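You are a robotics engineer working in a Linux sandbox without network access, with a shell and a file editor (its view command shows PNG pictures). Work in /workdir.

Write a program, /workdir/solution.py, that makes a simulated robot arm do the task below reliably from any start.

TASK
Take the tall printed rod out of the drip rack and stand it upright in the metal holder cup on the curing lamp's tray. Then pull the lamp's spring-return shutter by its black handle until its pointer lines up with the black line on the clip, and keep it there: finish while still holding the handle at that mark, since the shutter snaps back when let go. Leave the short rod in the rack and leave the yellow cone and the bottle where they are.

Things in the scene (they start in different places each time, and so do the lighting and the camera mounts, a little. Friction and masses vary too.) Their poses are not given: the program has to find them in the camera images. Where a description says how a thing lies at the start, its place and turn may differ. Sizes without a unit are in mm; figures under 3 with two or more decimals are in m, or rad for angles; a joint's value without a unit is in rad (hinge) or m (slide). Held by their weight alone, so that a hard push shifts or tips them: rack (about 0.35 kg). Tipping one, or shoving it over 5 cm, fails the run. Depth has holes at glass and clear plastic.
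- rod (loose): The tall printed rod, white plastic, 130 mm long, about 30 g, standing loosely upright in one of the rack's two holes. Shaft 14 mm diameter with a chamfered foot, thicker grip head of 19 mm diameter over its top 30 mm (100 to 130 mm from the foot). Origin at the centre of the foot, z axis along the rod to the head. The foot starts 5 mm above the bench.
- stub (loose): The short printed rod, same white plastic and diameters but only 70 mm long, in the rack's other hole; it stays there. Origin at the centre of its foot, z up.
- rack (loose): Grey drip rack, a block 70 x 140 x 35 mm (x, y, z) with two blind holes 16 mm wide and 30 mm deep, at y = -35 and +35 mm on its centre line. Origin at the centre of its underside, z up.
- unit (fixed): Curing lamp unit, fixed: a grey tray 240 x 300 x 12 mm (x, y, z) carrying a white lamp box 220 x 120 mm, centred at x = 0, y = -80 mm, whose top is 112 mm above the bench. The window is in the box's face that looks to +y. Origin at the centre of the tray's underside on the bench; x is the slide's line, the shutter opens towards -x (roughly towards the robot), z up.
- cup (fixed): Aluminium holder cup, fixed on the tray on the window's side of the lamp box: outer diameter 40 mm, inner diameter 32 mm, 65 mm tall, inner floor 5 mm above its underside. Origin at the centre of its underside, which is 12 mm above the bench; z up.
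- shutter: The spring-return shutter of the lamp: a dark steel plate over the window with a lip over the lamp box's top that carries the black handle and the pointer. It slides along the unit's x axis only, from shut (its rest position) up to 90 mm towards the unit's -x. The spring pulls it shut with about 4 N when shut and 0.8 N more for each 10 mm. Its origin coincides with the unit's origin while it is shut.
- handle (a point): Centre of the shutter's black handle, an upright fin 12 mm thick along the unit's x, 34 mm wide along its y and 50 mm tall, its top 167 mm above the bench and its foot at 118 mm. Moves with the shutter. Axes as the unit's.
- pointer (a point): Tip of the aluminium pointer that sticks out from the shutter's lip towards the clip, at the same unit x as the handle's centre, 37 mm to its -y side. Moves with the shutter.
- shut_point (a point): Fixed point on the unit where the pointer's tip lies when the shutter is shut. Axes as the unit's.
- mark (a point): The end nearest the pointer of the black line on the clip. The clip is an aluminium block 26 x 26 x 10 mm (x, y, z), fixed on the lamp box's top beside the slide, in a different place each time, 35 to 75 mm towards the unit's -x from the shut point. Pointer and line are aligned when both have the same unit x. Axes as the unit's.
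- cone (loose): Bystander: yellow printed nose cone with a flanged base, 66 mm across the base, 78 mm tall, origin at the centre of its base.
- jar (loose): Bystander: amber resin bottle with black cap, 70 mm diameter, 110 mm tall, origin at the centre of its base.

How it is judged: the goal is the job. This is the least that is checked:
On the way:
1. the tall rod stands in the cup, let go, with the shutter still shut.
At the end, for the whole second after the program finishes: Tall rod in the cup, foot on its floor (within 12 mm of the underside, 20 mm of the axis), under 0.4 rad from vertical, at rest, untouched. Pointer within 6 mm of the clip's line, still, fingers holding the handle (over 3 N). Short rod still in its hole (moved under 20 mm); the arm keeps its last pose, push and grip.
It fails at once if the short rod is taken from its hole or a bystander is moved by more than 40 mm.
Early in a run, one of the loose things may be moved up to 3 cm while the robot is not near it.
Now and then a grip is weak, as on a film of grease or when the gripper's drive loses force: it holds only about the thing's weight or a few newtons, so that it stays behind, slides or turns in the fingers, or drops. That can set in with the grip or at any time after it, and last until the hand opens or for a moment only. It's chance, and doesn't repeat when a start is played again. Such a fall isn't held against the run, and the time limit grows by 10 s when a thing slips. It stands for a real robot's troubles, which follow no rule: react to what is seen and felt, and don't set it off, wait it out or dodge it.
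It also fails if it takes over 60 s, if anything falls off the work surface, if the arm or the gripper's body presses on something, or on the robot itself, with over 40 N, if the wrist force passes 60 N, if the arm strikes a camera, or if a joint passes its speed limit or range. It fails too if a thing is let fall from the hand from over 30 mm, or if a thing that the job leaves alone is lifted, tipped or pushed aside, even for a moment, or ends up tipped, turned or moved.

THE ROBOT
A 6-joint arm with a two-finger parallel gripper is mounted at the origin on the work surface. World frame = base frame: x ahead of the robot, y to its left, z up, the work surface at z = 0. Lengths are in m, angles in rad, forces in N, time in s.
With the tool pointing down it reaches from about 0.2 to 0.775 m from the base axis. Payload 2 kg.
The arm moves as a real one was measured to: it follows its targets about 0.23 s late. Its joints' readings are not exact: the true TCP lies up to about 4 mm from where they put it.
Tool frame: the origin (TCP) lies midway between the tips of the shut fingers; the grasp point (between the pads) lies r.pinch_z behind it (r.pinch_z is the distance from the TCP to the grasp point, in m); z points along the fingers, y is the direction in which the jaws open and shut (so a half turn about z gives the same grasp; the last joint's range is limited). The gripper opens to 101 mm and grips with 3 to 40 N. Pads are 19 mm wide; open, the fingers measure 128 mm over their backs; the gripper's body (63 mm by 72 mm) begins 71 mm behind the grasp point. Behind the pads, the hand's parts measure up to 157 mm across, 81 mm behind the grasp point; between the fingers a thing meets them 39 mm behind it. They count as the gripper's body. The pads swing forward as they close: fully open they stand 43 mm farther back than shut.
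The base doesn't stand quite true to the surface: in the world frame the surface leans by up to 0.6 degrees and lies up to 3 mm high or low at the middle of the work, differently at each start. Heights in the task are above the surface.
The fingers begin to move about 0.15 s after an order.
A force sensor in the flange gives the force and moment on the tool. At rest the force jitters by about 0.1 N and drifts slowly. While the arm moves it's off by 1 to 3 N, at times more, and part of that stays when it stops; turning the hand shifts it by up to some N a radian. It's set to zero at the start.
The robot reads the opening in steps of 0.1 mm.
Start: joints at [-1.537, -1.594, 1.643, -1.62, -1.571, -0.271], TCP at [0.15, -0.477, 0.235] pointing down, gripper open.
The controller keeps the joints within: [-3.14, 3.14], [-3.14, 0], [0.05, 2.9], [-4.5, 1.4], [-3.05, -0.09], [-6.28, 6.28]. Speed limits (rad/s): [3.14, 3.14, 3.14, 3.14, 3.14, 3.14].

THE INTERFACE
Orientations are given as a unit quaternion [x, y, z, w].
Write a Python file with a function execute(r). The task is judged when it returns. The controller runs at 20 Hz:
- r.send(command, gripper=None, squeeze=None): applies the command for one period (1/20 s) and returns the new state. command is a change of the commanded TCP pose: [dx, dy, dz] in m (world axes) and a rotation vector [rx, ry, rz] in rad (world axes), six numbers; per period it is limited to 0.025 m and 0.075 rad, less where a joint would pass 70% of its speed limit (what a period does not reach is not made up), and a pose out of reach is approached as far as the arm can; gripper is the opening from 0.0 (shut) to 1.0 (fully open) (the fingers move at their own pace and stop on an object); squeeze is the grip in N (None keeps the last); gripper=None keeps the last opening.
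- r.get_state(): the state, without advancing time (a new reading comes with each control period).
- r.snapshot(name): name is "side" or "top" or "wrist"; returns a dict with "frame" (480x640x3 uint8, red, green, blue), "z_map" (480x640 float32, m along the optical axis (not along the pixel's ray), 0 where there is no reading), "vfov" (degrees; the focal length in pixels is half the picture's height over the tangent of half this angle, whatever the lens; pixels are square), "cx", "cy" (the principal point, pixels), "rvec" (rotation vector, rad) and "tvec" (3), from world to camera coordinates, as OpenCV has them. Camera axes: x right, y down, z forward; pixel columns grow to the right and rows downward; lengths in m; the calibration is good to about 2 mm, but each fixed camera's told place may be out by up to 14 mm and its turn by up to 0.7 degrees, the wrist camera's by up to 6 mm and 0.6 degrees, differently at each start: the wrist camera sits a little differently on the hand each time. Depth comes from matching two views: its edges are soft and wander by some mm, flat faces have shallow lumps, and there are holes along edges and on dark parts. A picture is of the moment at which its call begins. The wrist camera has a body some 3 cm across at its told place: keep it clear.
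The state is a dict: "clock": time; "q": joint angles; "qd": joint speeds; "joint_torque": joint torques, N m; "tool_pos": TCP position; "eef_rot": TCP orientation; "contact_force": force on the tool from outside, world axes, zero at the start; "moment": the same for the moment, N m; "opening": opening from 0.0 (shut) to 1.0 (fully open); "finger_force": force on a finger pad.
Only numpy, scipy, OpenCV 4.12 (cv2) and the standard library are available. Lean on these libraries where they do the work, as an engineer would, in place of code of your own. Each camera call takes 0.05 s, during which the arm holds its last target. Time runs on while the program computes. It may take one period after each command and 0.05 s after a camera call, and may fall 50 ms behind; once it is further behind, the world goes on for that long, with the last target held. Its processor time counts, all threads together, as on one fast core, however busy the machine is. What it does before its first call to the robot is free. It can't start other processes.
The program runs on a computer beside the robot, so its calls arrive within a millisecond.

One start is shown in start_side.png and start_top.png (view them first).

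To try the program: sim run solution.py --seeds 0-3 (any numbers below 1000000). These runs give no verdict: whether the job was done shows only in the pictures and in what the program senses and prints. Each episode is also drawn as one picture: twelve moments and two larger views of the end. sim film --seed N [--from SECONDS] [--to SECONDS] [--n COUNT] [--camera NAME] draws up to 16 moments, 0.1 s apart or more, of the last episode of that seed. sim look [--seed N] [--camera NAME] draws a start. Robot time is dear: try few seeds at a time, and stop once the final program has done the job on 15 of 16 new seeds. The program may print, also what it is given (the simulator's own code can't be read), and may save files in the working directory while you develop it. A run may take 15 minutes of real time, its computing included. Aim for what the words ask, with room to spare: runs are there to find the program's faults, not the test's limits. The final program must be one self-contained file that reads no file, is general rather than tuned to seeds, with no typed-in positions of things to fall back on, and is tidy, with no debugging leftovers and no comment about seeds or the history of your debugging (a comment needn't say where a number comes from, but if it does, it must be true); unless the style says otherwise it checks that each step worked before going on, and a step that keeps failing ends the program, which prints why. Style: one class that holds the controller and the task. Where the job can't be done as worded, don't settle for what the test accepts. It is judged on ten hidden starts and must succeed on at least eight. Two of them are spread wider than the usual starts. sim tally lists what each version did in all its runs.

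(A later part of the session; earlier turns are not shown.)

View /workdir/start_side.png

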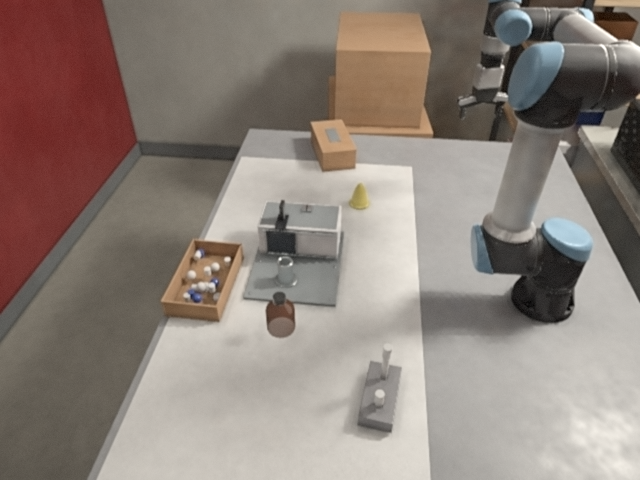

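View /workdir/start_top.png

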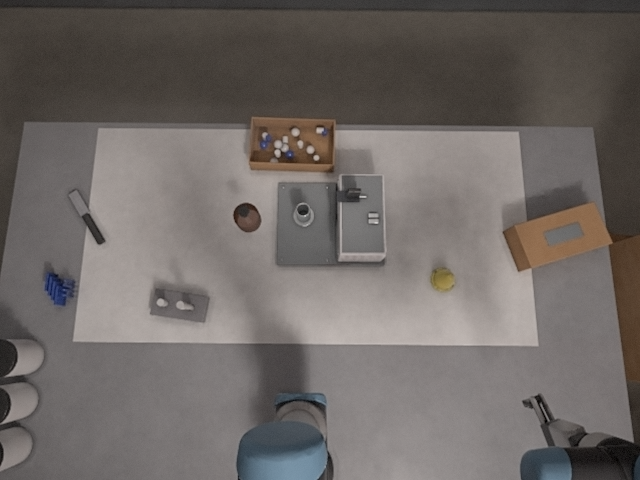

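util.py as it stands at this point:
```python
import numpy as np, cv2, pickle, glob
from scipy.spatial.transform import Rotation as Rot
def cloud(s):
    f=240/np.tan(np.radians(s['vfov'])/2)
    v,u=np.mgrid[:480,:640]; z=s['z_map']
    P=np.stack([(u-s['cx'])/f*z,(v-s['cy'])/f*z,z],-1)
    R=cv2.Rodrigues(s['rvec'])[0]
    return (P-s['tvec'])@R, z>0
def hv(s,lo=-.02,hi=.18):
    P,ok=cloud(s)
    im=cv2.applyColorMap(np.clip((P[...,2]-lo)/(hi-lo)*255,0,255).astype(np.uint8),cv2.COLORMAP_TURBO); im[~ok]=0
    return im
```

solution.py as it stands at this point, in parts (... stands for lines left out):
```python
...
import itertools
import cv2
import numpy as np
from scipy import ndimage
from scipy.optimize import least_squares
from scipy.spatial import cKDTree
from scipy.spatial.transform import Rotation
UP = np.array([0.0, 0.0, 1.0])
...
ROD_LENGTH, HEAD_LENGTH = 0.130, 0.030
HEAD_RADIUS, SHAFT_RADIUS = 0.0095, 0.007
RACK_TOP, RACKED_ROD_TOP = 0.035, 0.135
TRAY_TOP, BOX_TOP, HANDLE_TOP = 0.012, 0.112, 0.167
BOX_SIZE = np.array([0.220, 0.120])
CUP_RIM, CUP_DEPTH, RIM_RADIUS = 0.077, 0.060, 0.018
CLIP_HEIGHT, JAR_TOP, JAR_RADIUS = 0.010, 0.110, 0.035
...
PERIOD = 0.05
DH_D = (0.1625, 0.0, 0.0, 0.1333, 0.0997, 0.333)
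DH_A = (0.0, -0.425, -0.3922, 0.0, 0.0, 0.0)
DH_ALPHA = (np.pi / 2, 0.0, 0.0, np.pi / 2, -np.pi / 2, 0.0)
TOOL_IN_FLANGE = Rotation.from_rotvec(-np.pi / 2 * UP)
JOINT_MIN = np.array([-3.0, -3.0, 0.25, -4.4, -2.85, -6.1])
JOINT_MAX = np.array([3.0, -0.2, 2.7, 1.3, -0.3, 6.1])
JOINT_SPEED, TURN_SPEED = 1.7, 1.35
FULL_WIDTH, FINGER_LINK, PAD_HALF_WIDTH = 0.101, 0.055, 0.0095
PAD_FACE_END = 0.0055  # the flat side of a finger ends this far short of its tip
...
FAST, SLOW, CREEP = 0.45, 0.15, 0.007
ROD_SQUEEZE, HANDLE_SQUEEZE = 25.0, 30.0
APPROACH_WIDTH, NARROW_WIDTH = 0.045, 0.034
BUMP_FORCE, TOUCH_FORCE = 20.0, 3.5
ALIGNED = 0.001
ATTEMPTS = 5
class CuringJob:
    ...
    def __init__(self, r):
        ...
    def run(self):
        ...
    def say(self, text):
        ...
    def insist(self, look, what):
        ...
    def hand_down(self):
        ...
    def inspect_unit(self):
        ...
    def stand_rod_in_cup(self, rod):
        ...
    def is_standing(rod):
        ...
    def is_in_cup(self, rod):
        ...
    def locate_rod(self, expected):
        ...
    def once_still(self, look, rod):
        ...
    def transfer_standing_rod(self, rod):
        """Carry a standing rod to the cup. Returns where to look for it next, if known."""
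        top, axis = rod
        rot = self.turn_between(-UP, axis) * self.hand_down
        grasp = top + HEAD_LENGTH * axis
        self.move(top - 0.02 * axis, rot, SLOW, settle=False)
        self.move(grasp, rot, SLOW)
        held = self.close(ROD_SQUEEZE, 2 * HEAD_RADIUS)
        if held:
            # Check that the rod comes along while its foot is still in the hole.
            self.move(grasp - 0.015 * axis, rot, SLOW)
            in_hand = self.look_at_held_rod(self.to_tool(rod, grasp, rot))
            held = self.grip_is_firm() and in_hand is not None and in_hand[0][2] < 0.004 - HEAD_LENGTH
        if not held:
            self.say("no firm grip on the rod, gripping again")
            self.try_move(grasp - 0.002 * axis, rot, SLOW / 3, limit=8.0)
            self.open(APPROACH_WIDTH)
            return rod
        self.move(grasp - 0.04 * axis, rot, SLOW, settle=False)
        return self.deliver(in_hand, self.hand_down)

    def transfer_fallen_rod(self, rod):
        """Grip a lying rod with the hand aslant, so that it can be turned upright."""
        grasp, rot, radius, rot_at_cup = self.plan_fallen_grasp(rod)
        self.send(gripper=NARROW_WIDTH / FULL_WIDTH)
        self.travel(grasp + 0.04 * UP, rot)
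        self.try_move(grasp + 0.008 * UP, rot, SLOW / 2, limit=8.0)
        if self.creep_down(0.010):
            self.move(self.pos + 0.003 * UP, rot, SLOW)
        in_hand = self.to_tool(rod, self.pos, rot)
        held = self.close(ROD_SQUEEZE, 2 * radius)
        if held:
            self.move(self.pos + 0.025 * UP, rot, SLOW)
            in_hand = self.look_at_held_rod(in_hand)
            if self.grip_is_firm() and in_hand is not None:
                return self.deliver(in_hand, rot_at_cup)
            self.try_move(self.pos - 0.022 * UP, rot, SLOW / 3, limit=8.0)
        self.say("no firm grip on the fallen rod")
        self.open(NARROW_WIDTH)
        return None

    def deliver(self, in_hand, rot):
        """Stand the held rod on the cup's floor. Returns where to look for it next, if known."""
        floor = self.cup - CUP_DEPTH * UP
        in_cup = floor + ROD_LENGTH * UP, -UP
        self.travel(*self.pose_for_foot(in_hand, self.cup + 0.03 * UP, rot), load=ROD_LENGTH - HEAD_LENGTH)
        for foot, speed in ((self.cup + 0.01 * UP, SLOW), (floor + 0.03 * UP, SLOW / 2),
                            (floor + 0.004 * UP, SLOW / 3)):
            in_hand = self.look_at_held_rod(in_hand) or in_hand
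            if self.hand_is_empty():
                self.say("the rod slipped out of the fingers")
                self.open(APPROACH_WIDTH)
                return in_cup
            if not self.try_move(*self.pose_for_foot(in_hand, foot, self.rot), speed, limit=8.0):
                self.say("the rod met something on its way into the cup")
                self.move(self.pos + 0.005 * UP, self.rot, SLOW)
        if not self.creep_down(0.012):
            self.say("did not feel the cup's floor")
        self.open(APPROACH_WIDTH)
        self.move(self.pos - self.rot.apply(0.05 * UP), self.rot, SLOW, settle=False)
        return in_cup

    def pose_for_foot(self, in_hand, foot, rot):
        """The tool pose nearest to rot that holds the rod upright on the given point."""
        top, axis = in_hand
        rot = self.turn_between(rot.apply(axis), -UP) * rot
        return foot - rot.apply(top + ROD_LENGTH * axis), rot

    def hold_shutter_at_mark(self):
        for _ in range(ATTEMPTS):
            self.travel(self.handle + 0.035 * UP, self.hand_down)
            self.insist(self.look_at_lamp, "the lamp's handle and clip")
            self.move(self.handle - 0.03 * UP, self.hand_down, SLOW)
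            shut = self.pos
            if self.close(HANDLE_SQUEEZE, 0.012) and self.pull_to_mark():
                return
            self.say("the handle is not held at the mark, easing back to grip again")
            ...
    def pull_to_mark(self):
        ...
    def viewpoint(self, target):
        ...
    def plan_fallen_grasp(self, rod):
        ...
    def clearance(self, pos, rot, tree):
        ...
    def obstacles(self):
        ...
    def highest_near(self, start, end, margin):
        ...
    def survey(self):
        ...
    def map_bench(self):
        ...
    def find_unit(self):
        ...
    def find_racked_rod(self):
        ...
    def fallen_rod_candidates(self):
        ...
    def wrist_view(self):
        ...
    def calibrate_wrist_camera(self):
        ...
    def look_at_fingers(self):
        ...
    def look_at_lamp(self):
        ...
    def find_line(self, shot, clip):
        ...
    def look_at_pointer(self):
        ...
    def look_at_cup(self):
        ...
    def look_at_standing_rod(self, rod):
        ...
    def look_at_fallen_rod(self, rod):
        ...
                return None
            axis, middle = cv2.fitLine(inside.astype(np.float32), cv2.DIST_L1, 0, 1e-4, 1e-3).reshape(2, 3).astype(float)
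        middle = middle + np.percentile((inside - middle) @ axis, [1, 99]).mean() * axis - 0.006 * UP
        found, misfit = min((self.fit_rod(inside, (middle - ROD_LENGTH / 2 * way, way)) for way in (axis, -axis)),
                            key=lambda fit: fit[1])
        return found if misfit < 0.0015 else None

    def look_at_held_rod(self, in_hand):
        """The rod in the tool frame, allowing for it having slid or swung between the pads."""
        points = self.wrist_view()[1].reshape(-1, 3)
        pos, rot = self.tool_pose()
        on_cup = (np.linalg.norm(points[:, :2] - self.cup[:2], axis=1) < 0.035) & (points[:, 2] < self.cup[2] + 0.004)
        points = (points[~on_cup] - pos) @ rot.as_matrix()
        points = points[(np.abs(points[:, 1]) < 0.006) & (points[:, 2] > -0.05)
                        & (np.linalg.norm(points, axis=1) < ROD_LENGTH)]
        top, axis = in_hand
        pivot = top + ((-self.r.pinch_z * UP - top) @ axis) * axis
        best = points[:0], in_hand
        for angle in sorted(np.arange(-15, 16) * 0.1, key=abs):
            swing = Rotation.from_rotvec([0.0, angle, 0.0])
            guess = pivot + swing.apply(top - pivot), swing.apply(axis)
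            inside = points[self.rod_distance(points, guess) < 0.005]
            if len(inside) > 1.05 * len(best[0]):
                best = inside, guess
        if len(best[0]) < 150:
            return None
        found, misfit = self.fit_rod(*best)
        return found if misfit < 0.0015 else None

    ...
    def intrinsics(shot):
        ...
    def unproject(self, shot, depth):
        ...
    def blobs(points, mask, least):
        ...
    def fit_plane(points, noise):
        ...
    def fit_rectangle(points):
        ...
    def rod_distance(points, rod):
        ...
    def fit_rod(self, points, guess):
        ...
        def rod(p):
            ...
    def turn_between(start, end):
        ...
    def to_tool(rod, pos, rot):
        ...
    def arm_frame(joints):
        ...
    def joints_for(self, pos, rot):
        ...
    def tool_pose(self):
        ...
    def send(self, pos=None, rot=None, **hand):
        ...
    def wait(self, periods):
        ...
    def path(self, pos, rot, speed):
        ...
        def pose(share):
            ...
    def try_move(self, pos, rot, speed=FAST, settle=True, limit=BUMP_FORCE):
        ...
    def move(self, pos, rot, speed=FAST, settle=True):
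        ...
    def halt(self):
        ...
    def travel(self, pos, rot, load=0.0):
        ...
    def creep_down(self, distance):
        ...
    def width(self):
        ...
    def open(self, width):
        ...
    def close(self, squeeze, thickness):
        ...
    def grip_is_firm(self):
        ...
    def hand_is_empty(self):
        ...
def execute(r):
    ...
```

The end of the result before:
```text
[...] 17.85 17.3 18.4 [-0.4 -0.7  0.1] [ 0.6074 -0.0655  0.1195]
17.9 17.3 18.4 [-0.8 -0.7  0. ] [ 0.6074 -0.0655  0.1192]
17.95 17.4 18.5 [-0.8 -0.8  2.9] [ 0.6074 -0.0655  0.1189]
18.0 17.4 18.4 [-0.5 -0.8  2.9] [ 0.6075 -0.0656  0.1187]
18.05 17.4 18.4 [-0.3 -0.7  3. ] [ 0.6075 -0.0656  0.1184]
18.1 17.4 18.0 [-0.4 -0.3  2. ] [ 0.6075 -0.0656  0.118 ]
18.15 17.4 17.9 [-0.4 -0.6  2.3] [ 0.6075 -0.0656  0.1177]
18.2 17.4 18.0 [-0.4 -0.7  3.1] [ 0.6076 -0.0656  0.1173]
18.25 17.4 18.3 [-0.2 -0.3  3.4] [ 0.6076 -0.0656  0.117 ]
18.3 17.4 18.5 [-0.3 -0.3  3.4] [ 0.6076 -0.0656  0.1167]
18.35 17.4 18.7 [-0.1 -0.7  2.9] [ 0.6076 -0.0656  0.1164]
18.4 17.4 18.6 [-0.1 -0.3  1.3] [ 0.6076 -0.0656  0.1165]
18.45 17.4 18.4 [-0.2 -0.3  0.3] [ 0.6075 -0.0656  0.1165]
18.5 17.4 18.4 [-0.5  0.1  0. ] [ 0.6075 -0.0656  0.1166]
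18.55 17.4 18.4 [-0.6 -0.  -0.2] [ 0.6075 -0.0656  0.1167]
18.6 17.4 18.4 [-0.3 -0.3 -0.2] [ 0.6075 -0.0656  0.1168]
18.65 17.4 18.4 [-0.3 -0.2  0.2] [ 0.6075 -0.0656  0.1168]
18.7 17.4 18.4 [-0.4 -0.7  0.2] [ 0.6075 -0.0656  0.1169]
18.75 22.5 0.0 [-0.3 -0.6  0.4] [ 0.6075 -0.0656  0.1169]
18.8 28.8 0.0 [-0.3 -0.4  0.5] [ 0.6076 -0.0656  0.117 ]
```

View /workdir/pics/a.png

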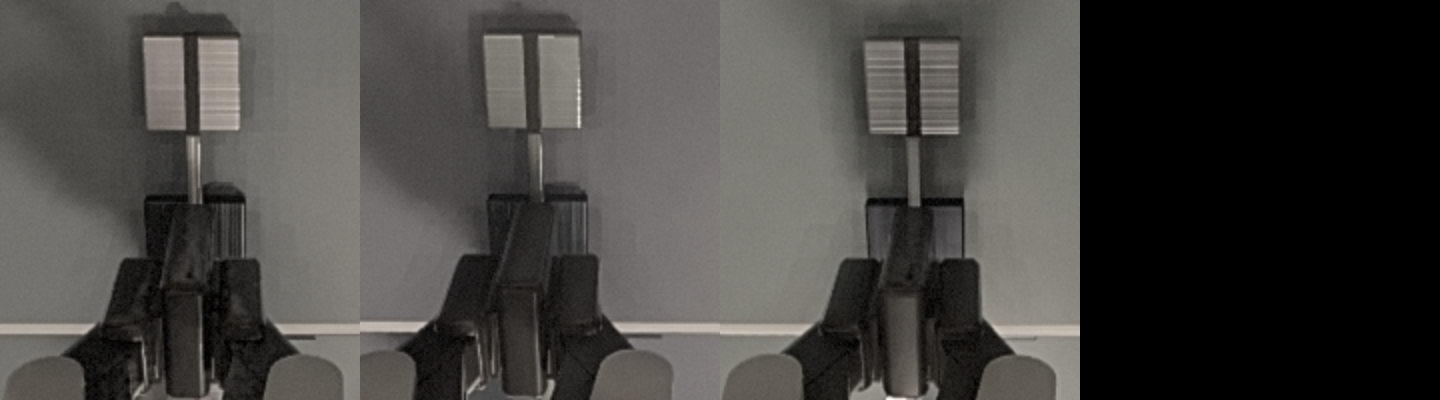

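```bash
cd /workdir; cat > ed.py <<'E'
def edit(*pairs):
    s=open('solution.py').read()
    for a,b in zip(pairs[::2],pairs[1::2]):
        assert s.count(a)==1,(s.count(a),a)
        s=s.replace(a,b)
    open('solution.py','w').write(s)
def method(name,new):
    import re
    s=open('solution.py').read()
    i=s.index('    def %s('%name); j=i+re.search(r'\n\n(    (def|@|# --)|\ndef)',s[i:]).start()
    open('solution.py','w').write(s[:i]+new.strip('\n')+s[j:])
E
python3 - <<'E'
from ed import *
method('deliver','''
    def deliver(self, in_hand, rot):
        """Stand the held rod on the cup's floor. Returns where to look for it next."""
        floor = self.cup - CUP_DEPTH * UP
        self.travel(*self.pose_for_foot(in_hand, self.cup + 0.03 * UP, rot), load=ROD_LENGTH - HEAD_LENGTH)
        if not self.lower_into_cup(in_hand, floor):
            self.say("the rod slipped out of the fingers")
        self.open(APPROACH_WIDTH)
        self.move(self.pos + 0.05 * UP, self.rot, SLOW, settle=False)
        return floor + ROD_LENGTH * UP, -UP

    def lower_into_cup(self, in_hand, floor):
        """Go down in stages, measuring the rod at each. Returns False if it left the hand."""
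        for _ in range(2 * ATTEMPTS):
            if self.hand_is_empty():
                return False
            in_hand = self.look_at_held_rod(in_hand, self.cup[2] + 0.004) or in_hand
            foot = self.pos + self.rot.apply(in_hand[0] + ROD_LENGTH * in_hand[1]) - floor
            if foot[2] < 0.008 and np.hypot(*foot[:2]) < RIM_RADIUS:
                if not self.creep_down(max(foot[2], 0.0) + 0.008):
                    self.say("the rod is down, but the cup's floor was not felt")
                return True
            if foot[2] > CUP_DEPTH - 0.005:
                height = 0.03 if np.hypot(*foot[:2]) < 0.003 else CUP_DEPTH + 0.015
            else:
                height = 0.003
            if not self.try_move(*self.pose_for_foot(in_hand, floor + height * UP, self.rot), SLOW / 2, limit=8.0):
                self.say("the rod met something on its way into the cup")
                self.move(self.pos + 0.005 * UP, self.rot, SLOW)
        raise RuntimeError("the rod does not go into the cup")
''')
edit('''    def look_at_held_rod(self, in_hand):
        """The rod in the tool frame, allowing for it having slid or swung between the pads."""''',
'''    def look_at_held_rod(self, in_hand, ground):
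        """The rod in the tool frame, seen above a height; it may have slid or swung between the pads."""''',
'''        on_cup = (np.linalg.norm(points[:, :2] - self.cup[:2], axis=1) < 0.035) & (points[:, 2] < self.cup[2] + 0.004)
        points = (points[~on_cup] - pos)''','''        points = (points[points[:, 2] > ground] - pos)''',
'self.look_at_held_rod(self.to_tool(rod, grasp, rot))','self.look_at_held_rod(self.to_tool(rod, grasp, rot), top[2] - 0.09)',
'in_hand = self.look_at_held_rod(in_hand)\n','in_hand = self.look_at_held_rod(in_hand, rod[0][2] + 0.005)\n',
'20.0, 3.5','20.0, 2.5')
E
python3 mk.py; sim run devdrop.py --seeds 3-6 | grep -v look_at_pointer
```

```text
seed 3: stopped at 52.09 s: the program stopped with an error, or used up its computing time (52.09 s, 0.44 s of it while the program computed)
  peaks (forces smoothed over 0.04 s; joint_speed as a share of its limit): {'wrist_N': 14.98, 'joint_speed': 0.41}
  printed:
    Traceback (most recent call last):
      File "/workdir/devdrop.py", line 842, in execute
        pickle.dump((rr.log,rr.shots,calls),open(fn,'wb'))
        ~~~~~~~~~~~^^^^^^^^^^^^^^^^^^^^^^^^^^^^^^^^^^^^^^^
    OSError: [Errno 27] File too large
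    [  0.3 s]   survey ([0.5304 0.3048 0.135 ], [-0. -0. -1.]) 
    [  3.0 s]   look_at_lamp [ 0.4998 -0.1702  0.1194] ([ 0.5683 -0.1169  0.1675], 0.0401, [ 0.5253 -0.1419  0.1119])
    [  4.3 s]   look_at_cup [0.5479 0.0165 0.077 ] 
    [  6.1 s]   look_at_standing_rod ([0.5306 0.3156 0.1359], [ 0.0092 -0.0041 -0.9999]) ((926, 0.0004))
    [  6.2 s]   look_at_standing_rod ([0.5302 0.3159 0.1359], [ 0.0243 -0.0034 -0.9997]) ((893, 0.0004))
    [  8.5 s]   close True (0.0172, 21.3459, [-1.  -0.7  2.8], [0.531  0.3158 0.1059])
    [  9.3 s]   look_at_held_rod ([ 0.001  -0.0005 -0.0295], [-0.0135  0.0132  0.9998]) ((2096, 0.0004))
    [ 12.1 s] the rod slipped out of the fingers
    [ 13.2 s]   deliver ([0.5479 0.0165 0.147 ], [-0. -0. -1.]) 
    [ 14.3 s]   look_at_standing_rod None ()
    [ 14.4 s]   look_at_standing_rod None ()
    [ 14.4 s]   look_at_standing_rod None ()
    [ 14.4 s] searching the bench for the rod
    [ 17.9 s]   fallen_rod_candidates (([0.7069 0.1031 0.0157], [-0.7021  0.7086 -0.0704]), ([ 0.1561 -0.5208  0.1141], [-0.158  -0.4019 -0.9019])) 
    [ 22.2 s]   look_at_fallen_rod ([0.7042 0.1076 0.0117], [-0.6906  0.7225 -0.0327]) ((2346, 0.0005), (2346, 0.0008))
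    [ 22.3 s]   look_at_fallen_rod ([0.7039 0.1076 0.0117], [-0.6899  0.7231 -0.0342]) ((2316, 0.0005), (2316, 0.0008))
    [ 22.7 s]   plan_fallen_grasp ([0.6926 0.1195 0.0053], R[-0.16  0.16 -0.97][-0.67  0.7   0.23], 0.0095, R[ 0.86 -0.45 -0.26][-0.23  0.12 -0.97]) 
    [ 29.5 s]   creep_down False (0.034, 0.0, [-1.  -1.8  0.1], [0.6926 0.1195 0.0035])
    [ 30.0 s]   close True (0.0169, 22.2405, [-1.7 -2.2  3.9], [0.6926 0.1195 0.0035])
    [ 30.9 s]   look_at_held_rod ([-0.0142 -0.0001 -0.0104], [ 0.9638 -0.0323  0.2646]) ((5635, 0.0005))
    [ 36.0 s]   look_at_held_rod ([-0.0139  0.     -0.0103], [ 0.9653 -0.0314  0.2591]) ((5638, 0.0005))
    [ 37.8 s]   look_at_held_rod ([-0.014  -0.0001 -0.0104], [ 0.965  -0.0309  0.2605]) ((4311, 0.0005))
    [ 39.0 s]   look_at_held_rod ([-0.0141 -0.0002 -0.0103], [ 0.9659 -0.0271  0.2573]) ((3093, 0.0005))
    [ 40.6 s]   creep_down True (0.0169, 21.9768, [-1.3 -1.7  2.8], [0.5539 0.014  0.1272])
    [ 41.7 s]   deliver ([0.5479 0.0165 0.147 ], [-0. -0. -1.]) 
    [ 46.1 s]   look_at_standing_rod ([0.5494 0.016  0.1476], [ 0.0175 -0.0091 -0.9998]) ((921, 0.0004))
    [ 46.2 s]   look_at_standing_rod ([0.5497 0.0158 0.1477], [ 0.0173 -0.0024 -0.9998]) ((916, 0.0004))
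    [ 46.2 s] rod stands in the cup, 0.02 rad from vertical
    [ 47.5 s]   look_at_lamp [ 0.4996 -0.1705  0.1193] ([ 0.5682 -0.117   0.1673], 0.0378, [ 0.5251 -0.1416  0.1119])
    [ 49.4 s]   close True (0.0113, 25.8931, [-7.1  0.9  5.9], [ 0.5682 -0.117   0.1373])
    [ 52.1 s] holding the shutter with 27 N, pointer 0.2 mm from the line
    [ 52.1 s]   pull_to_mark True (0.0113, 26.6012, [ 11.   -4.9 -10. ], [ 0.4953 -0.1198  0.1373])
    data/r_1799188757722.pkl [ 0.0013  0.0009 -0.0017] [0.0029 0.0085 0.0005] [-0.0008  0.0004  0.0001]
seed 4: stopped at 60.08 s: the program stopped with an error, or used up its computing time (60.08 s, 1.38 s of it while the program computed)
  peaks (forces smoothed over 0.04 s; joint_speed as a share of its limit): {'wrist_N': 17.41, 'joint_speed': 0.41}
  printed:
    Traceback (most recent call last):
      File "/workdir/devdrop.py", line 842, in execute
        pickle.dump((rr.log,rr.shots,calls),open(fn,'wb'))
        ~~~~~~~~~~~^^^^^^^^^^^^^^^^^^^^^^^^^^^^^^^^^^^^^^^
    OSError: [Errno 27] File too large
    [  0.3 s]   survey ([0.5418 0.2704 0.135 ], [-0. -0. -1.]) 
    [  2.9 s]   look_at_lamp [ 0.5397 -0.277   0.1257] ([ 0.5992 -0.237   0.1721], -0.2127, [ 0.5511 -0.2513  0.1176])
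    [  4.2 s]   look_at_cup [ 0.6245 -0.0949  0.081 ] 
    [  6.2 s]   look_at_standing_rod ([0.5486 0.2747 0.1392], [ 0.0114  0.0055 -0.9999]) ((845, 0.0004))
    [  6.3 s]   look_at_standing_rod ([0.5488 0.2746 0.1392], [ 0.0001  0.0047 -1.    ]) ((872, 0.0004))
    [  8.6 s]   close True (0.0172, 21.8625, [-0.6  1.5  2.8], [0.5488 0.2747 0.1092])
    [  9.4 s]   look_at_held_rod ([-0.0003 -0.0006 -0.0248], [ 0.0069 -0.0026  1.    ]) ((1837, 0.0004))
    [  9.4 s] no firm grip on the rod, gripping again
    [ 11.9 s]   look_at_standing_rod ([0.5504 0.2746 0.1394], [-0.0058  0.0062 -1.    ]) ((862, 0.0004))
    [ 12.1 s]   look_at_standing_rod ([0.5502 0.2749 0.1395], [-0.0027 -0.0024 -1.    ]) ((824, 0.0004))
    [ 14.3 s]   close True (0.0172, 21.6636, [-1.1  1.5  3.2], [0.5501 0.2749 0.1095])
    [ 15.1 s]   look_at_held_rod ([ 0.0004 -0.0004 -0.0295], [0.0018 0.001  1.    ]) ((1955, 0.0004))
    [ 18.0 s] the rod slipped out of the fingers
    [ 19.2 s]   deliver ([ 0.6245 -0.0949  0.151 ], [-0. -0. -1.]) 
    [ 20.3 s]   look_at_standing_rod None ()
    [ 20.4 s]   look_at_standing_rod None ()
    [ 20.4 s]   look_at_standing_rod None ()
    [ 20.4 s] searching the bench for the rod
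    [ 23.8 s]   fallen_rod_candidates (([ 0.7926 -0.0425  0.0165], [-0.2263  0.974  -0.0006])) 
    [ 28.0 s]   look_at_fallen_rod ([0.7617 0.0735 0.0069], [ 0.2522 -0.9635  0.0894]) ((2537, 0.0014), (2537, 0.0014))
    [ 28.1 s]   look_at_fallen_rod ([ 0.7936 -0.0456  0.0143], [-0.2626  0.9643 -0.0327]) ((2486, 0.0011), (2486, 0.0012))
    [ 28.3 s]   look_at_fallen_rod ([0.7618 0.0747 0.0069], [ 0.2464 -0.9652  0.0878]) ((2513, 0.0014), (2513, 0.0013))
    [ 28.5 s]   look_at_fallen_rod ([0.762  0.0729 0.0071], [ 0.2495 -0.9643  0.0886]) ((2602, 0.0015), (2602, 0.0014))
    [ 28.7 s]   look_at_fallen_rod ([0.7615 0.075  0.0068], [ 0.2476 -0.9649  0.0875]) ((2475, 0.0012), (2475, 0.0012))
    [ 28.8 s]   look_at_fallen_rod ([0.7616 0.0755 0.007 ], [ 0.2473 -0.9651  0.0861]) ((2513, 0.0013), (2513, 0.0013))
    [ 29.2 s]   plan_fallen_grasp ([0.7659 0.059  0.0052], R[ 0.14 -0.55 -0.82][ 0.2  -0.79  0.57], 0.0095, R[ 0.82  0.26 -0.5 ][-0.48 -0.15 -0.87]) 
    [ 34.4 s]   creep_down False (0.034, 0.0, [-0.6  0.6  0.1], [0.7659 0.059  0.0034])
    [ 34.9 s]   close False (0.0125, 22.8985, [-4.1  2.8 14.5], [0.7659 0.059  0.0034])
    [ 34.9 s] no firm grip on the fallen rod
    [ 35.2 s] searching the bench for the rod
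    [ 39.9 s]   fallen_rod_candidates (([ 0.7915 -0.0411  0.0173], [-0.1991  0.9799 -0.0146]), ([ 0.62   -0.2015  0.1314], [ 0.3912 -0.0638 -0.9181])) 
    [ 44.0 s]   look_at_fallen_rod ([0.7645 0.0758 0.0068], [ 0.2241 -0.9706  0.0874]) ((2521, 0.0013), (2521, 0.0013))
    [ 44.2 s]   look_at_fallen_rod ([0.7647 0.0756 0.0068], [ 0.2236 -0.9708  0.0872]) ((2517, 0.0013), (2517, 0.0013))
    [ 44.5 s]   plan_fallen_grasp ([0.7685 0.0589 0.0051], R[ 0.13 -0.56 -0.82][ 0.18 -0.8   0.57], 0.0095, R[ 0.82  0.26 -0.5 ][-0.48 -0.15 -0.87]) 
    [ 49.8 s]   creep_down False (0.034, 0.0, [0.2 1.4 0.7], [0.7685 0.0589 0.0033])
    [ 50.2 s]   close False (0.0125, 22.9276, [-4.3  2.7 15.8], [0.7685 0.0589 0.0033])
    [ 50.2 s] no firm grip on the fallen rod
    [ 50.6 s] searching the bench for the rod
    [ 55.3 s]   fallen_rod_candidates (([ 0.7926 -0.0396  0.0177], [-0.1924  0.9812 -0.0167]), ([ 0.5173 -0.2979  0.1253], [ 0.1505 -0.2972 -0.9429]), ([ 0.5377 -0.6587  0.1081], [ 0.0545 -0.4539 -0.8894]), ([ 0.6198 -0.2017  0.1294], [ 0.3497 -0.0411 -0.9359])) 
    [ 59.4 s]   look_at_fallen_rod ([0.7679 0.076  0.0071], [ 0.1976 -0.9766  0.0843]) ((2555, 0.0014), (2555, 0.0013))
    [ 59.6 s]   look_at_fallen_rod ([ 0.7934 -0.0451  0.0141], [-0.2105  0.9771 -0.0305]) ((2492, 0.0012), (2492, 0.0013))
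    [ 59.8 s]   look_at_fallen_rod ([ 0.7937 -0.0465  0.0141], [-0.2141  0.9763 -0.0319]) ((2501, 0.0012), (2501, 0.0013))
    [ 60.1 s] giving up: the rod lies where the hand cannot grip it
    data/r_1799188770066.pkl [0.0007 0.0008 0.005 ] [ 0.0133 -0.0018  0.0051] [ 0.  0. -0.]
seed 5: stopped at 49.08 s: the program stopped with an error, or used up its computing time (49.08 s, 0.48 s of it while the program computed)
  peaks (forces smoothed over 0.04 s; joint_speed as a share of its limit): {'wrist_N': 10.85, 'joint_speed': 0.45}
  printed:
    Traceback (most recent call last):
      File "/workdir/devdrop.py", line 842, in execute
        pickle.dump((rr.log,rr.shots,calls),open(fn,'wb'))
        ~~~~~~~~~~~^^^^^^^^^^^^^^^^^^^^^^^^^^^^^^^^^^^^^^^
    OSError: [Errno 27] File too large
    [  0.3 s]   survey ([0.442  0.3217 0.135 ], [-0. -0. -1.]) 
    [  3.0 s]   look_at_lamp [ 0.4552 -0.1035  0.1214] ([ 0.5331 -0.061   0.1686], -0.1051, [ 0.4861 -0.0792  0.1137])
    [  4.5 s]   look_at_cup [0.4792 0.1026 0.0795] 
    [  6.0 s]   look_at_standing_rod ([0.4422 0.3266 0.1396], [-0.0004  0.0178 -0.9998]) ((921, 0.0004))
    [  6.1 s]   look_at_standing_rod ([0.442  0.3266 0.1395], [ 0.0051  0.0144 -0.9999]) ((919, 0.0004))
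    [  8.2 s]   close True (0.0172, 22.1185, [-0.1  0.1  3.9], [0.4422 0.327  0.1095])
    [  9.1 s]   look_at_held_rod ([-0.0002 -0.0001 -0.0296], [ 0.0045 -0.0016  1.    ]) ((1970, 0.0004))
    [ 11.6 s] the rod slipped out of the fingers
    [ 12.8 s]   deliver ([0.4792 0.1026 0.1495], [-0. -0. -1.]) 
    [ 13.9 s]   look_at_standing_rod None ()
    [ 13.9 s]   look_at_standing_rod None ()
    [ 14.0 s]   look_at_standing_rod None ()
    [ 14.0 s] searching the bench for the rod
    [ 17.6 s]   fallen_rod_candidates (([0.5893 0.166  0.0148], [-0.4481  0.893  -0.0423])) 
    [ 21.8 s]   look_at_fallen_rod ([0.588  0.1646 0.0132], [-0.4417  0.8969 -0.0206]) ((2503, 0.0009), (2503, 0.0011))
    [ 22.0 s]   look_at_fallen_rod ([0.5881 0.1648 0.0131], [-0.4428  0.8964 -0.0186]) ((2517, 0.0009), (2517, 0.001))
    [ 22.4 s]   plan_fallen_grasp ([0.5809 0.1794 0.0115], R[-0.31  0.62 -0.72][-0.32  0.65  0.69], 0.0095, R[ 0.07  0.7  -0.71][-0.07 -0.7  -0.71]) 
    [ 29.6 s]   creep_down False (0.034, 0.0, [ 2.5 -6.1 -2.3], [0.5809 0.1794 0.0097])
    [ 30.1 s]   close True (0.0158, 22.9548, [ 2.4 -6.2 -0.8], [0.5809 0.1794 0.0097])
    [ 31.0 s]   look_at_held_rod ([-0.0075 -0.0001 -0.0082], [ 0.698  -0.0139  0.716 ]) ((3786, 0.0004))
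    [ 35.7 s]   look_at_held_rod ([-0.0073 -0.0001 -0.0082], [ 0.7067 -0.0129  0.7074]) ((3718, 0.0004))
    [ 37.5 s]   look_at_held_rod ([-0.0073 -0.0001 -0.0081], [ 0.7078 -0.0136  0.7063]) ((3114, 0.0004))
    [ 38.7 s]   look_at_held_rod ([-0.0074 -0.0001 -0.0083], [ 0.7055 -0.0111  0.7087]) ((2404, 0.0005))
    [ 39.8 s]   creep_down True (0.0158, 23.1104, [ 0.3 -3.7  4.4], [0.4792 0.1033 0.1381])
    [ 40.9 s]   deliver ([0.4792 0.1026 0.1495], [-0. -0. -1.]) 
    [ 43.0 s]   look_at_standing_rod ([0.4795 0.1046 0.1499], [ 0.0306 -0.0011 -0.9995]) ((849, 0.0004))
    [ 43.2 s]   look_at_standing_rod ([0.4797 0.1047 0.1499], [ 0.0291 -0.0005 -0.9996]) ((862, 0.0004))
    [ 43.2 s] rod stands in the cup, 0.03 rad from vertical
    [ 44.5 s]   look_at_lamp [ 0.4551 -0.1035  0.1215] ([ 0.533  -0.0614  0.1685], -0.1124, [ 0.4858 -0.0793  0.1137])
    [ 46.4 s]   close True (0.0113, 27.4285, [ 2.4 -0.2  1.6], [ 0.533  -0.0614  0.1385])
    [ 49.1 s] holding the shutter with 27 N, pointer 0.0 mm from the line
    [ 49.1 s]   pull_to_mark True (0.0113, 27.1424, [10.7 -4.7 -1. ], [ 0.4595 -0.0532  0.1385])
    data/r_1799188757386.pkl [0.0042 0.0022 0.0037] [0.004  0.0011 0.0016] [-0.0011  0.0006 -0.0006]
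seed 6: stopped at 40.10 s: the program stopped with an error, or used up its computing time (40.1 s)
  peaks (forces smoothed over 0.04 s; joint_speed as a share of its limit): {'wrist_N': 7.41, 'joint_speed': 0.44}
  printed:
    Traceback (most recent call last):
      File "/workdir/devdrop.py", line 842, in execute
        pickle.dump((rr.log,rr.shots,calls),open(fn,'wb'))
        ~~~~~~~~~~~^^^^^^^^^^^^^^^^^^^^^^^^^^^^^^^^^^^^^^^
    OSError: [Errno 27] File too large
    [  0.3 s]   survey ([0.512  0.1832 0.135 ], [-0. -0. -1.]) 
    [  3.1 s]   look_at_lamp [ 0.6414 -0.2349  0.1248] ([ 0.6794 -0.1869  0.1713], -0.0615, [ 0.6337 -0.207   0.1169])
    [  4.5 s]   look_at_cup [ 0.6677 -0.0515  0.0814] 
    [  6.2 s]   look_at_standing_rod ([0.5224 0.19   0.1411], [-0.0023  0.0097 -1.    ]) ((989, 0.0004))
    [  6.3 s]   look_at_standing_rod ([0.5224 0.19   0.1411], [-0.0036  0.0049 -1.    ]) ((963, 0.0004))
    [  8.6 s]   close True (0.0172, 22.1339, [-0.2 -0.4  3.8], [0.5223 0.1902 0.1111])
    [  9.4 s]   look_at_held_rod ([-0.0002 -0.0003 -0.0292], [ 0.0033 -0.0021  1.    ]) ((2191, 0.0003))
    [ 12.2 s] the rod slipped out of the fingers
    [ 13.3 s]   deliver ([ 0.6677 -0.0515  0.1514], [-0. -0. -1.]) 
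    [ 14.4 s]   look_at_standing_rod None ()
    [ 14.5 s]   look_at_standing_rod None ()
    [ 14.6 s]   look_at_standing_rod None ()
    [ 14.6 s] searching the bench for the rod
    [ 18.1 s]   fallen_rod_candidates (([0.5238 0.1802 0.1491], [ 0.2534  0.2075 -0.9448])) 
    [ 21.9 s]   look_at_standing_rod ([0.5315 0.1896 0.1409], [-0.0843  0.02   -0.9962]) ((766, 0.0004))
    [ 22.1 s]   look_at_standing_rod ([0.5318 0.1895 0.1408], [-0.0867  0.0165 -0.9961]) ((769, 0.0004))
    [ 24.4 s]   close True (0.017, 22.6146, [ 0.6 -0.6  1.9], [0.5292 0.19   0.1109])
    [ 25.2 s]   look_at_held_rod ([ 0.0005 -0.0003 -0.0291], [0.0049 0.002  1.    ]) ((2180, 0.0004))
    [ 28.6 s]   look_at_held_rod ([ 0.0004 -0.0002 -0.029 ], [ 0.0046 -0.0026  1.    ]) ((2251, 0.0004))
    [ 30.4 s]   look_at_held_rod ([ 0.0004 -0.0002 -0.0292], [ 0.0061 -0.0027  1.    ]) ((2129, 0.0004))
    [ 31.6 s]   look_at_held_rod None ((3054, 0.0019))
    [ 32.7 s]   creep_down True (0.017, 22.5192, [ 0.2 -0.2  1.8], [ 0.6674 -0.0509  0.1218])
    [ 33.8 s]   deliver ([ 0.6677 -0.0515  0.1514], [-0. -0. -1.]) 
    [ 34.9 s]   look_at_standing_rod ([ 0.6683 -0.0513  0.1511], [-0.0096  0.0119 -0.9999]) ((875, 0.0004))
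    [ 35.0 s]   look_at_standing_rod ([ 0.6675 -0.0512  0.1512], [ 0.0073  0.006  -1.    ]) ((903, 0.0005))
    [ 35.0 s] rod stands in the cup, 0.01 rad from vertical
    [ 36.2 s]   look_at_lamp [ 0.6412 -0.2352  0.1247] ([ 0.6795 -0.1872  0.1711], -0.0623, [ 0.6331 -0.207   0.1167])
    [ 38.0 s]   close True (0.0113, 27.143, [-3.4  0.1  3.9], [ 0.6795 -0.1872  0.1411])
    [ 40.1 s] holding the shutter with 27 N, pointer 0.1 mm from the line
    [ 40.1 s]   pull_to_mark True (0.0113, 26.5987, [ 8.1 -1.6  1.2], [ 0.643  -0.1849  0.1411])
    data/r_1799188753747.pkl [ 0.0013  0.0026 -0.0042] [0.0068 0.0015 0.0043] [-0.0009  0.0002 -0.0005]
seed 3 drawn, picture: /workdir/pics/film_18_3.png
seed 4 drawn, picture: /workdir/pics/film_18_4.png
seed 5 drawn, picture: /workdir/pics/film_18_5.png
seed 6 drawn, picture: /workdir/pics/film_18_6.png
4 run
```

View /workdir/pics/film_18_4.png

```bash
cd /workdir; ls -la data | tail -8; cat > rec.py <<'E'
# salvage the snapshots from a truncated log
import pickle,numpy as np
def salvage(f):
    u=pickle._Unpickler(open(f,'rb'))
    try: u.load()
    except Exception as e: pass
    return [v for v in u.memo.values() if isinstance(v,tuple) and len(v)==3 and isinstance(v[0],str) and v[0] in('top','wrist') and isinstance(v[2],dict)]
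if __name__=='__main__':
  from util import *
  ims=[]
  for f,t in(('data/r_1799188770066.pkl',27.8),('data/r_1799188757386.pkl',21.6),('data/r_1799188757722.pkl',22)):
    S=salvage(f);print([(n,round(s['clock'],1)) for n,s,_ in S][-8:])
    x=[x for n,s,x in S if s['clock']>t]
    if x: ims.append(np.hstack([x[0]['frame'][...,::-1],hv(x[0],-.01,.04)])[:330])
  cv2.imwrite('pics/a.png',np.vstack(ims))
E
python3 rec.py
```

View /workdir/pics/a.png

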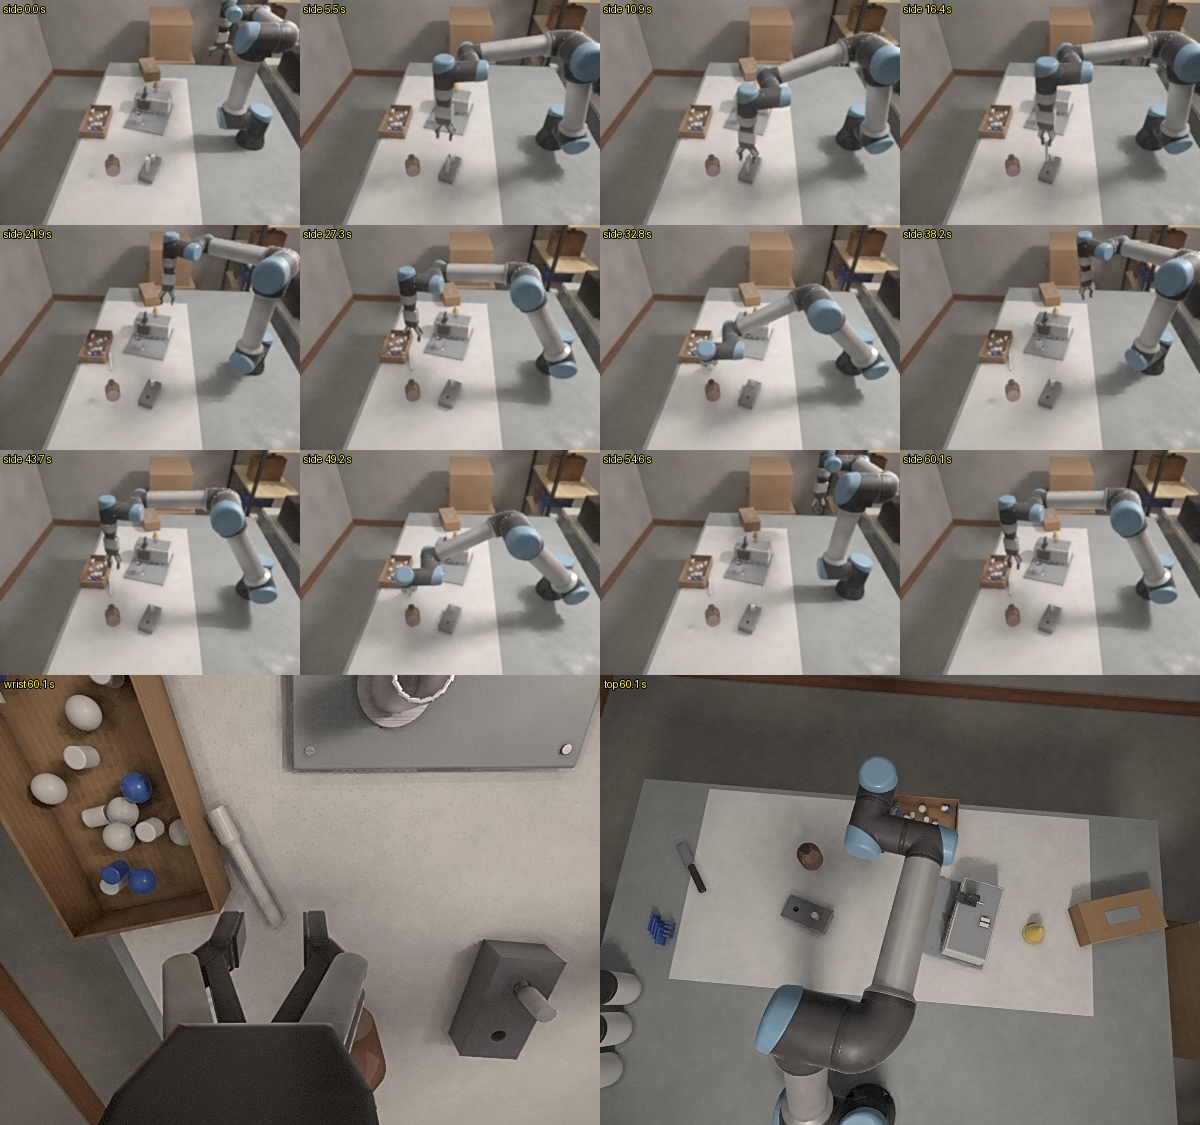

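```text
-rw-r--r-- 1 agent agent 41157266 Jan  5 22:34 p_1799188443077.pkl
-rw-r--r-- 1 agent agent 61710018 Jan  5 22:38 r_1799188682545.pkl
-rw-r--r-- 1 agent agent 61728257 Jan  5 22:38 r_1799188682692.pkl
-rw-r--r-- 1 agent agent 55286069 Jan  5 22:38 r_1799188686802.pkl
-rw-r--r-- 1 agent agent 67108864 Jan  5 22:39 r_1799188753747.pkl
-rw-r--r-- 1 agent agent 67108864 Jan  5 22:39 r_1799188757386.pkl
-rw-r--r-- 1 agent agent 67108864 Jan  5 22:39 r_1799188757722.pkl
-rw-r--r-- 1 agent agent 67108864 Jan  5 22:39 r_1799188770066.pkl
[('top', 23.8), ('wrist', 27.9), ('wrist', 28.1), ('wrist', 28.3), ('wrist', 28.4), ('wrist', 28.6), ('wrist', 28.8), ('top', 39.7)]
[('wrist', 31.0), ('wrist', 35.6), ('wrist', 37.5), ('wrist', 38.6), ('wrist', 43.0), ('wrist', 43.1), ('wrist', 44.5), ('wrist', 48.4)]
[('wrist', 30.8), ('wrist', 36.0), ('wrist', 37.8), ('wrist', 39.0), ('wrist', 46.0), ('wrist', 46.2), ('wrist', 47.5), ('wrist', 51.3)]
```

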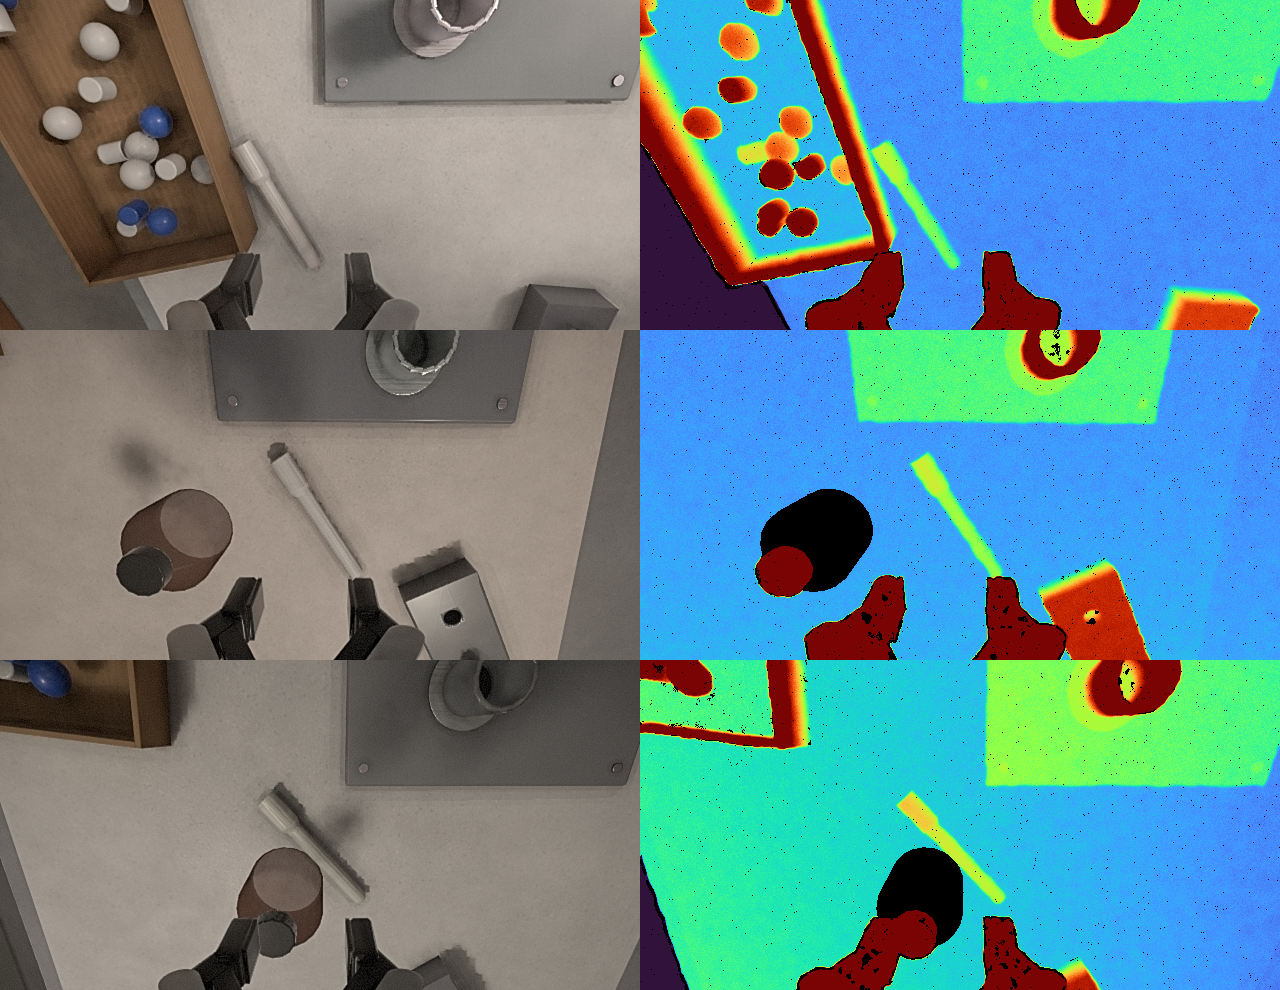

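```bash
cd /workdir; cat > rp.py <<'E'
from rec import *
from solution import *
np.set_printoptions(suppress=True,precision=4)
class Fake:
  pinch_z=.015
  def __init__(s,S): s.S=S;s.i=0
  def get_state(s): return s.S[s.i][1]
  def snapshot(s,n): s.i+=1;assert s.S[s.i-1][0]==n;return s.S[s.i-1][2]
ims=[]
for f in('data/r_1799188770066.pkl','data/r_1799188757386.pkl','data/r_1799188757722.pkl'):
  S=salvage(f);r=Fake(S);j=CuringJob(r);j.calibrate_wrist_camera();j.survey();h=j.handle;j.look_at_lamp();j.top_shift=j.handle-h
  r.i=[i for i,x in enumerate(S) if x[0]=='top'][4];j.pos=S[r.i][1]['tool_pos']
  g=j.fallen_rod_candidates()[0];j.pos=S[r.i][1]['tool_pos']
  fr=j.fit_rod
  def fit(p,g):
    o=fr(p,g);print(g,o);t,a=o[0];l=np.cross(a,UP);q=(p-t)@np.array([a,l,np.cross(l,a)]).T
    im=np.full((300,900,3),255,np.uint8)
    for k,y in((1,75),(2,225)):
      im[np.clip(y-q[:,k]*5000,0,299).astype(int),np.clip(100+q[:,0]*5000,0,899).astype(int)]=0
      cv2.rectangle(im,(100,y-47),(250,y+47),(0,0,255));cv2.rectangle(im,(250,y-35),(750,y+35),(0,0,255))
    ims.append(im);return o
  j.fit_rod=fit;print(j.look_at_fallen_rod(g))
cv2.imwrite('pics/a.png',np.vstack([np.hstack(ims[i:i+2]) for i in range(0,6,2)]) if len(ims)==6 else np.vstack(ims))
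E
python3 rp.py
```

View /workdir/pics/a.png

```text
(array([ 0.7957, -0.0548,  0.0168]), array([-0.2749,  0.9599, -0.0544])) ((array([ 0.7955, -0.0516,  0.0161]), array([-0.2668,  0.9625, -0.0501])), np.float64(0.0014332728384084546))
(array([0.76  , 0.07  , 0.0098]), array([ 0.2749, -0.9599,  0.0544])) ((array([0.7617, 0.0735, 0.0069]), array([ 0.2522, -0.9635,  0.0894])), np.float64(0.001397575330068304))
(array([0.7617, 0.0735, 0.0069]), array([ 0.2522, -0.9635,  0.0894]))
(array([0.594 , 0.1517, 0.0145]), array([-0.4492,  0.893 , -0.028 ])) ((array([0.588 , 0.1646, 0.0132]), array([-0.4417,  0.8969, -0.0206])), np.float64(0.0009201658133568099))
(array([0.5356, 0.2678, 0.0109]), array([ 0.4492, -0.893 ,  0.028 ])) ((array([0.5327, 0.2776, 0.0073]), array([ 0.4349, -0.8973,  0.0753])), np.float64(0.0010636393686880785))
(array([0.588 , 0.1646, 0.0132]), array([-0.4417,  0.8969, -0.0206]))
(array([0.7036, 0.1056, 0.0136]), array([-0.6877,  0.724 , -0.0543])) ((array([0.7042, 0.1076, 0.0117]), array([-0.6906,  0.7225, -0.0327])), np.float64(0.0005271645474347332))
(array([0.6142, 0.1997, 0.0066]), array([ 0.6877, -0.724 ,  0.0543])) ((array([0.6152, 0.2018, 0.0044]), array([ 0.6806, -0.7283,  0.0801])), np.float64(0.0007969038318717145))
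(array([0.7042, 0.1076, 0.0117]), array([-0.6906,  0.7225, -0.0327]))
```

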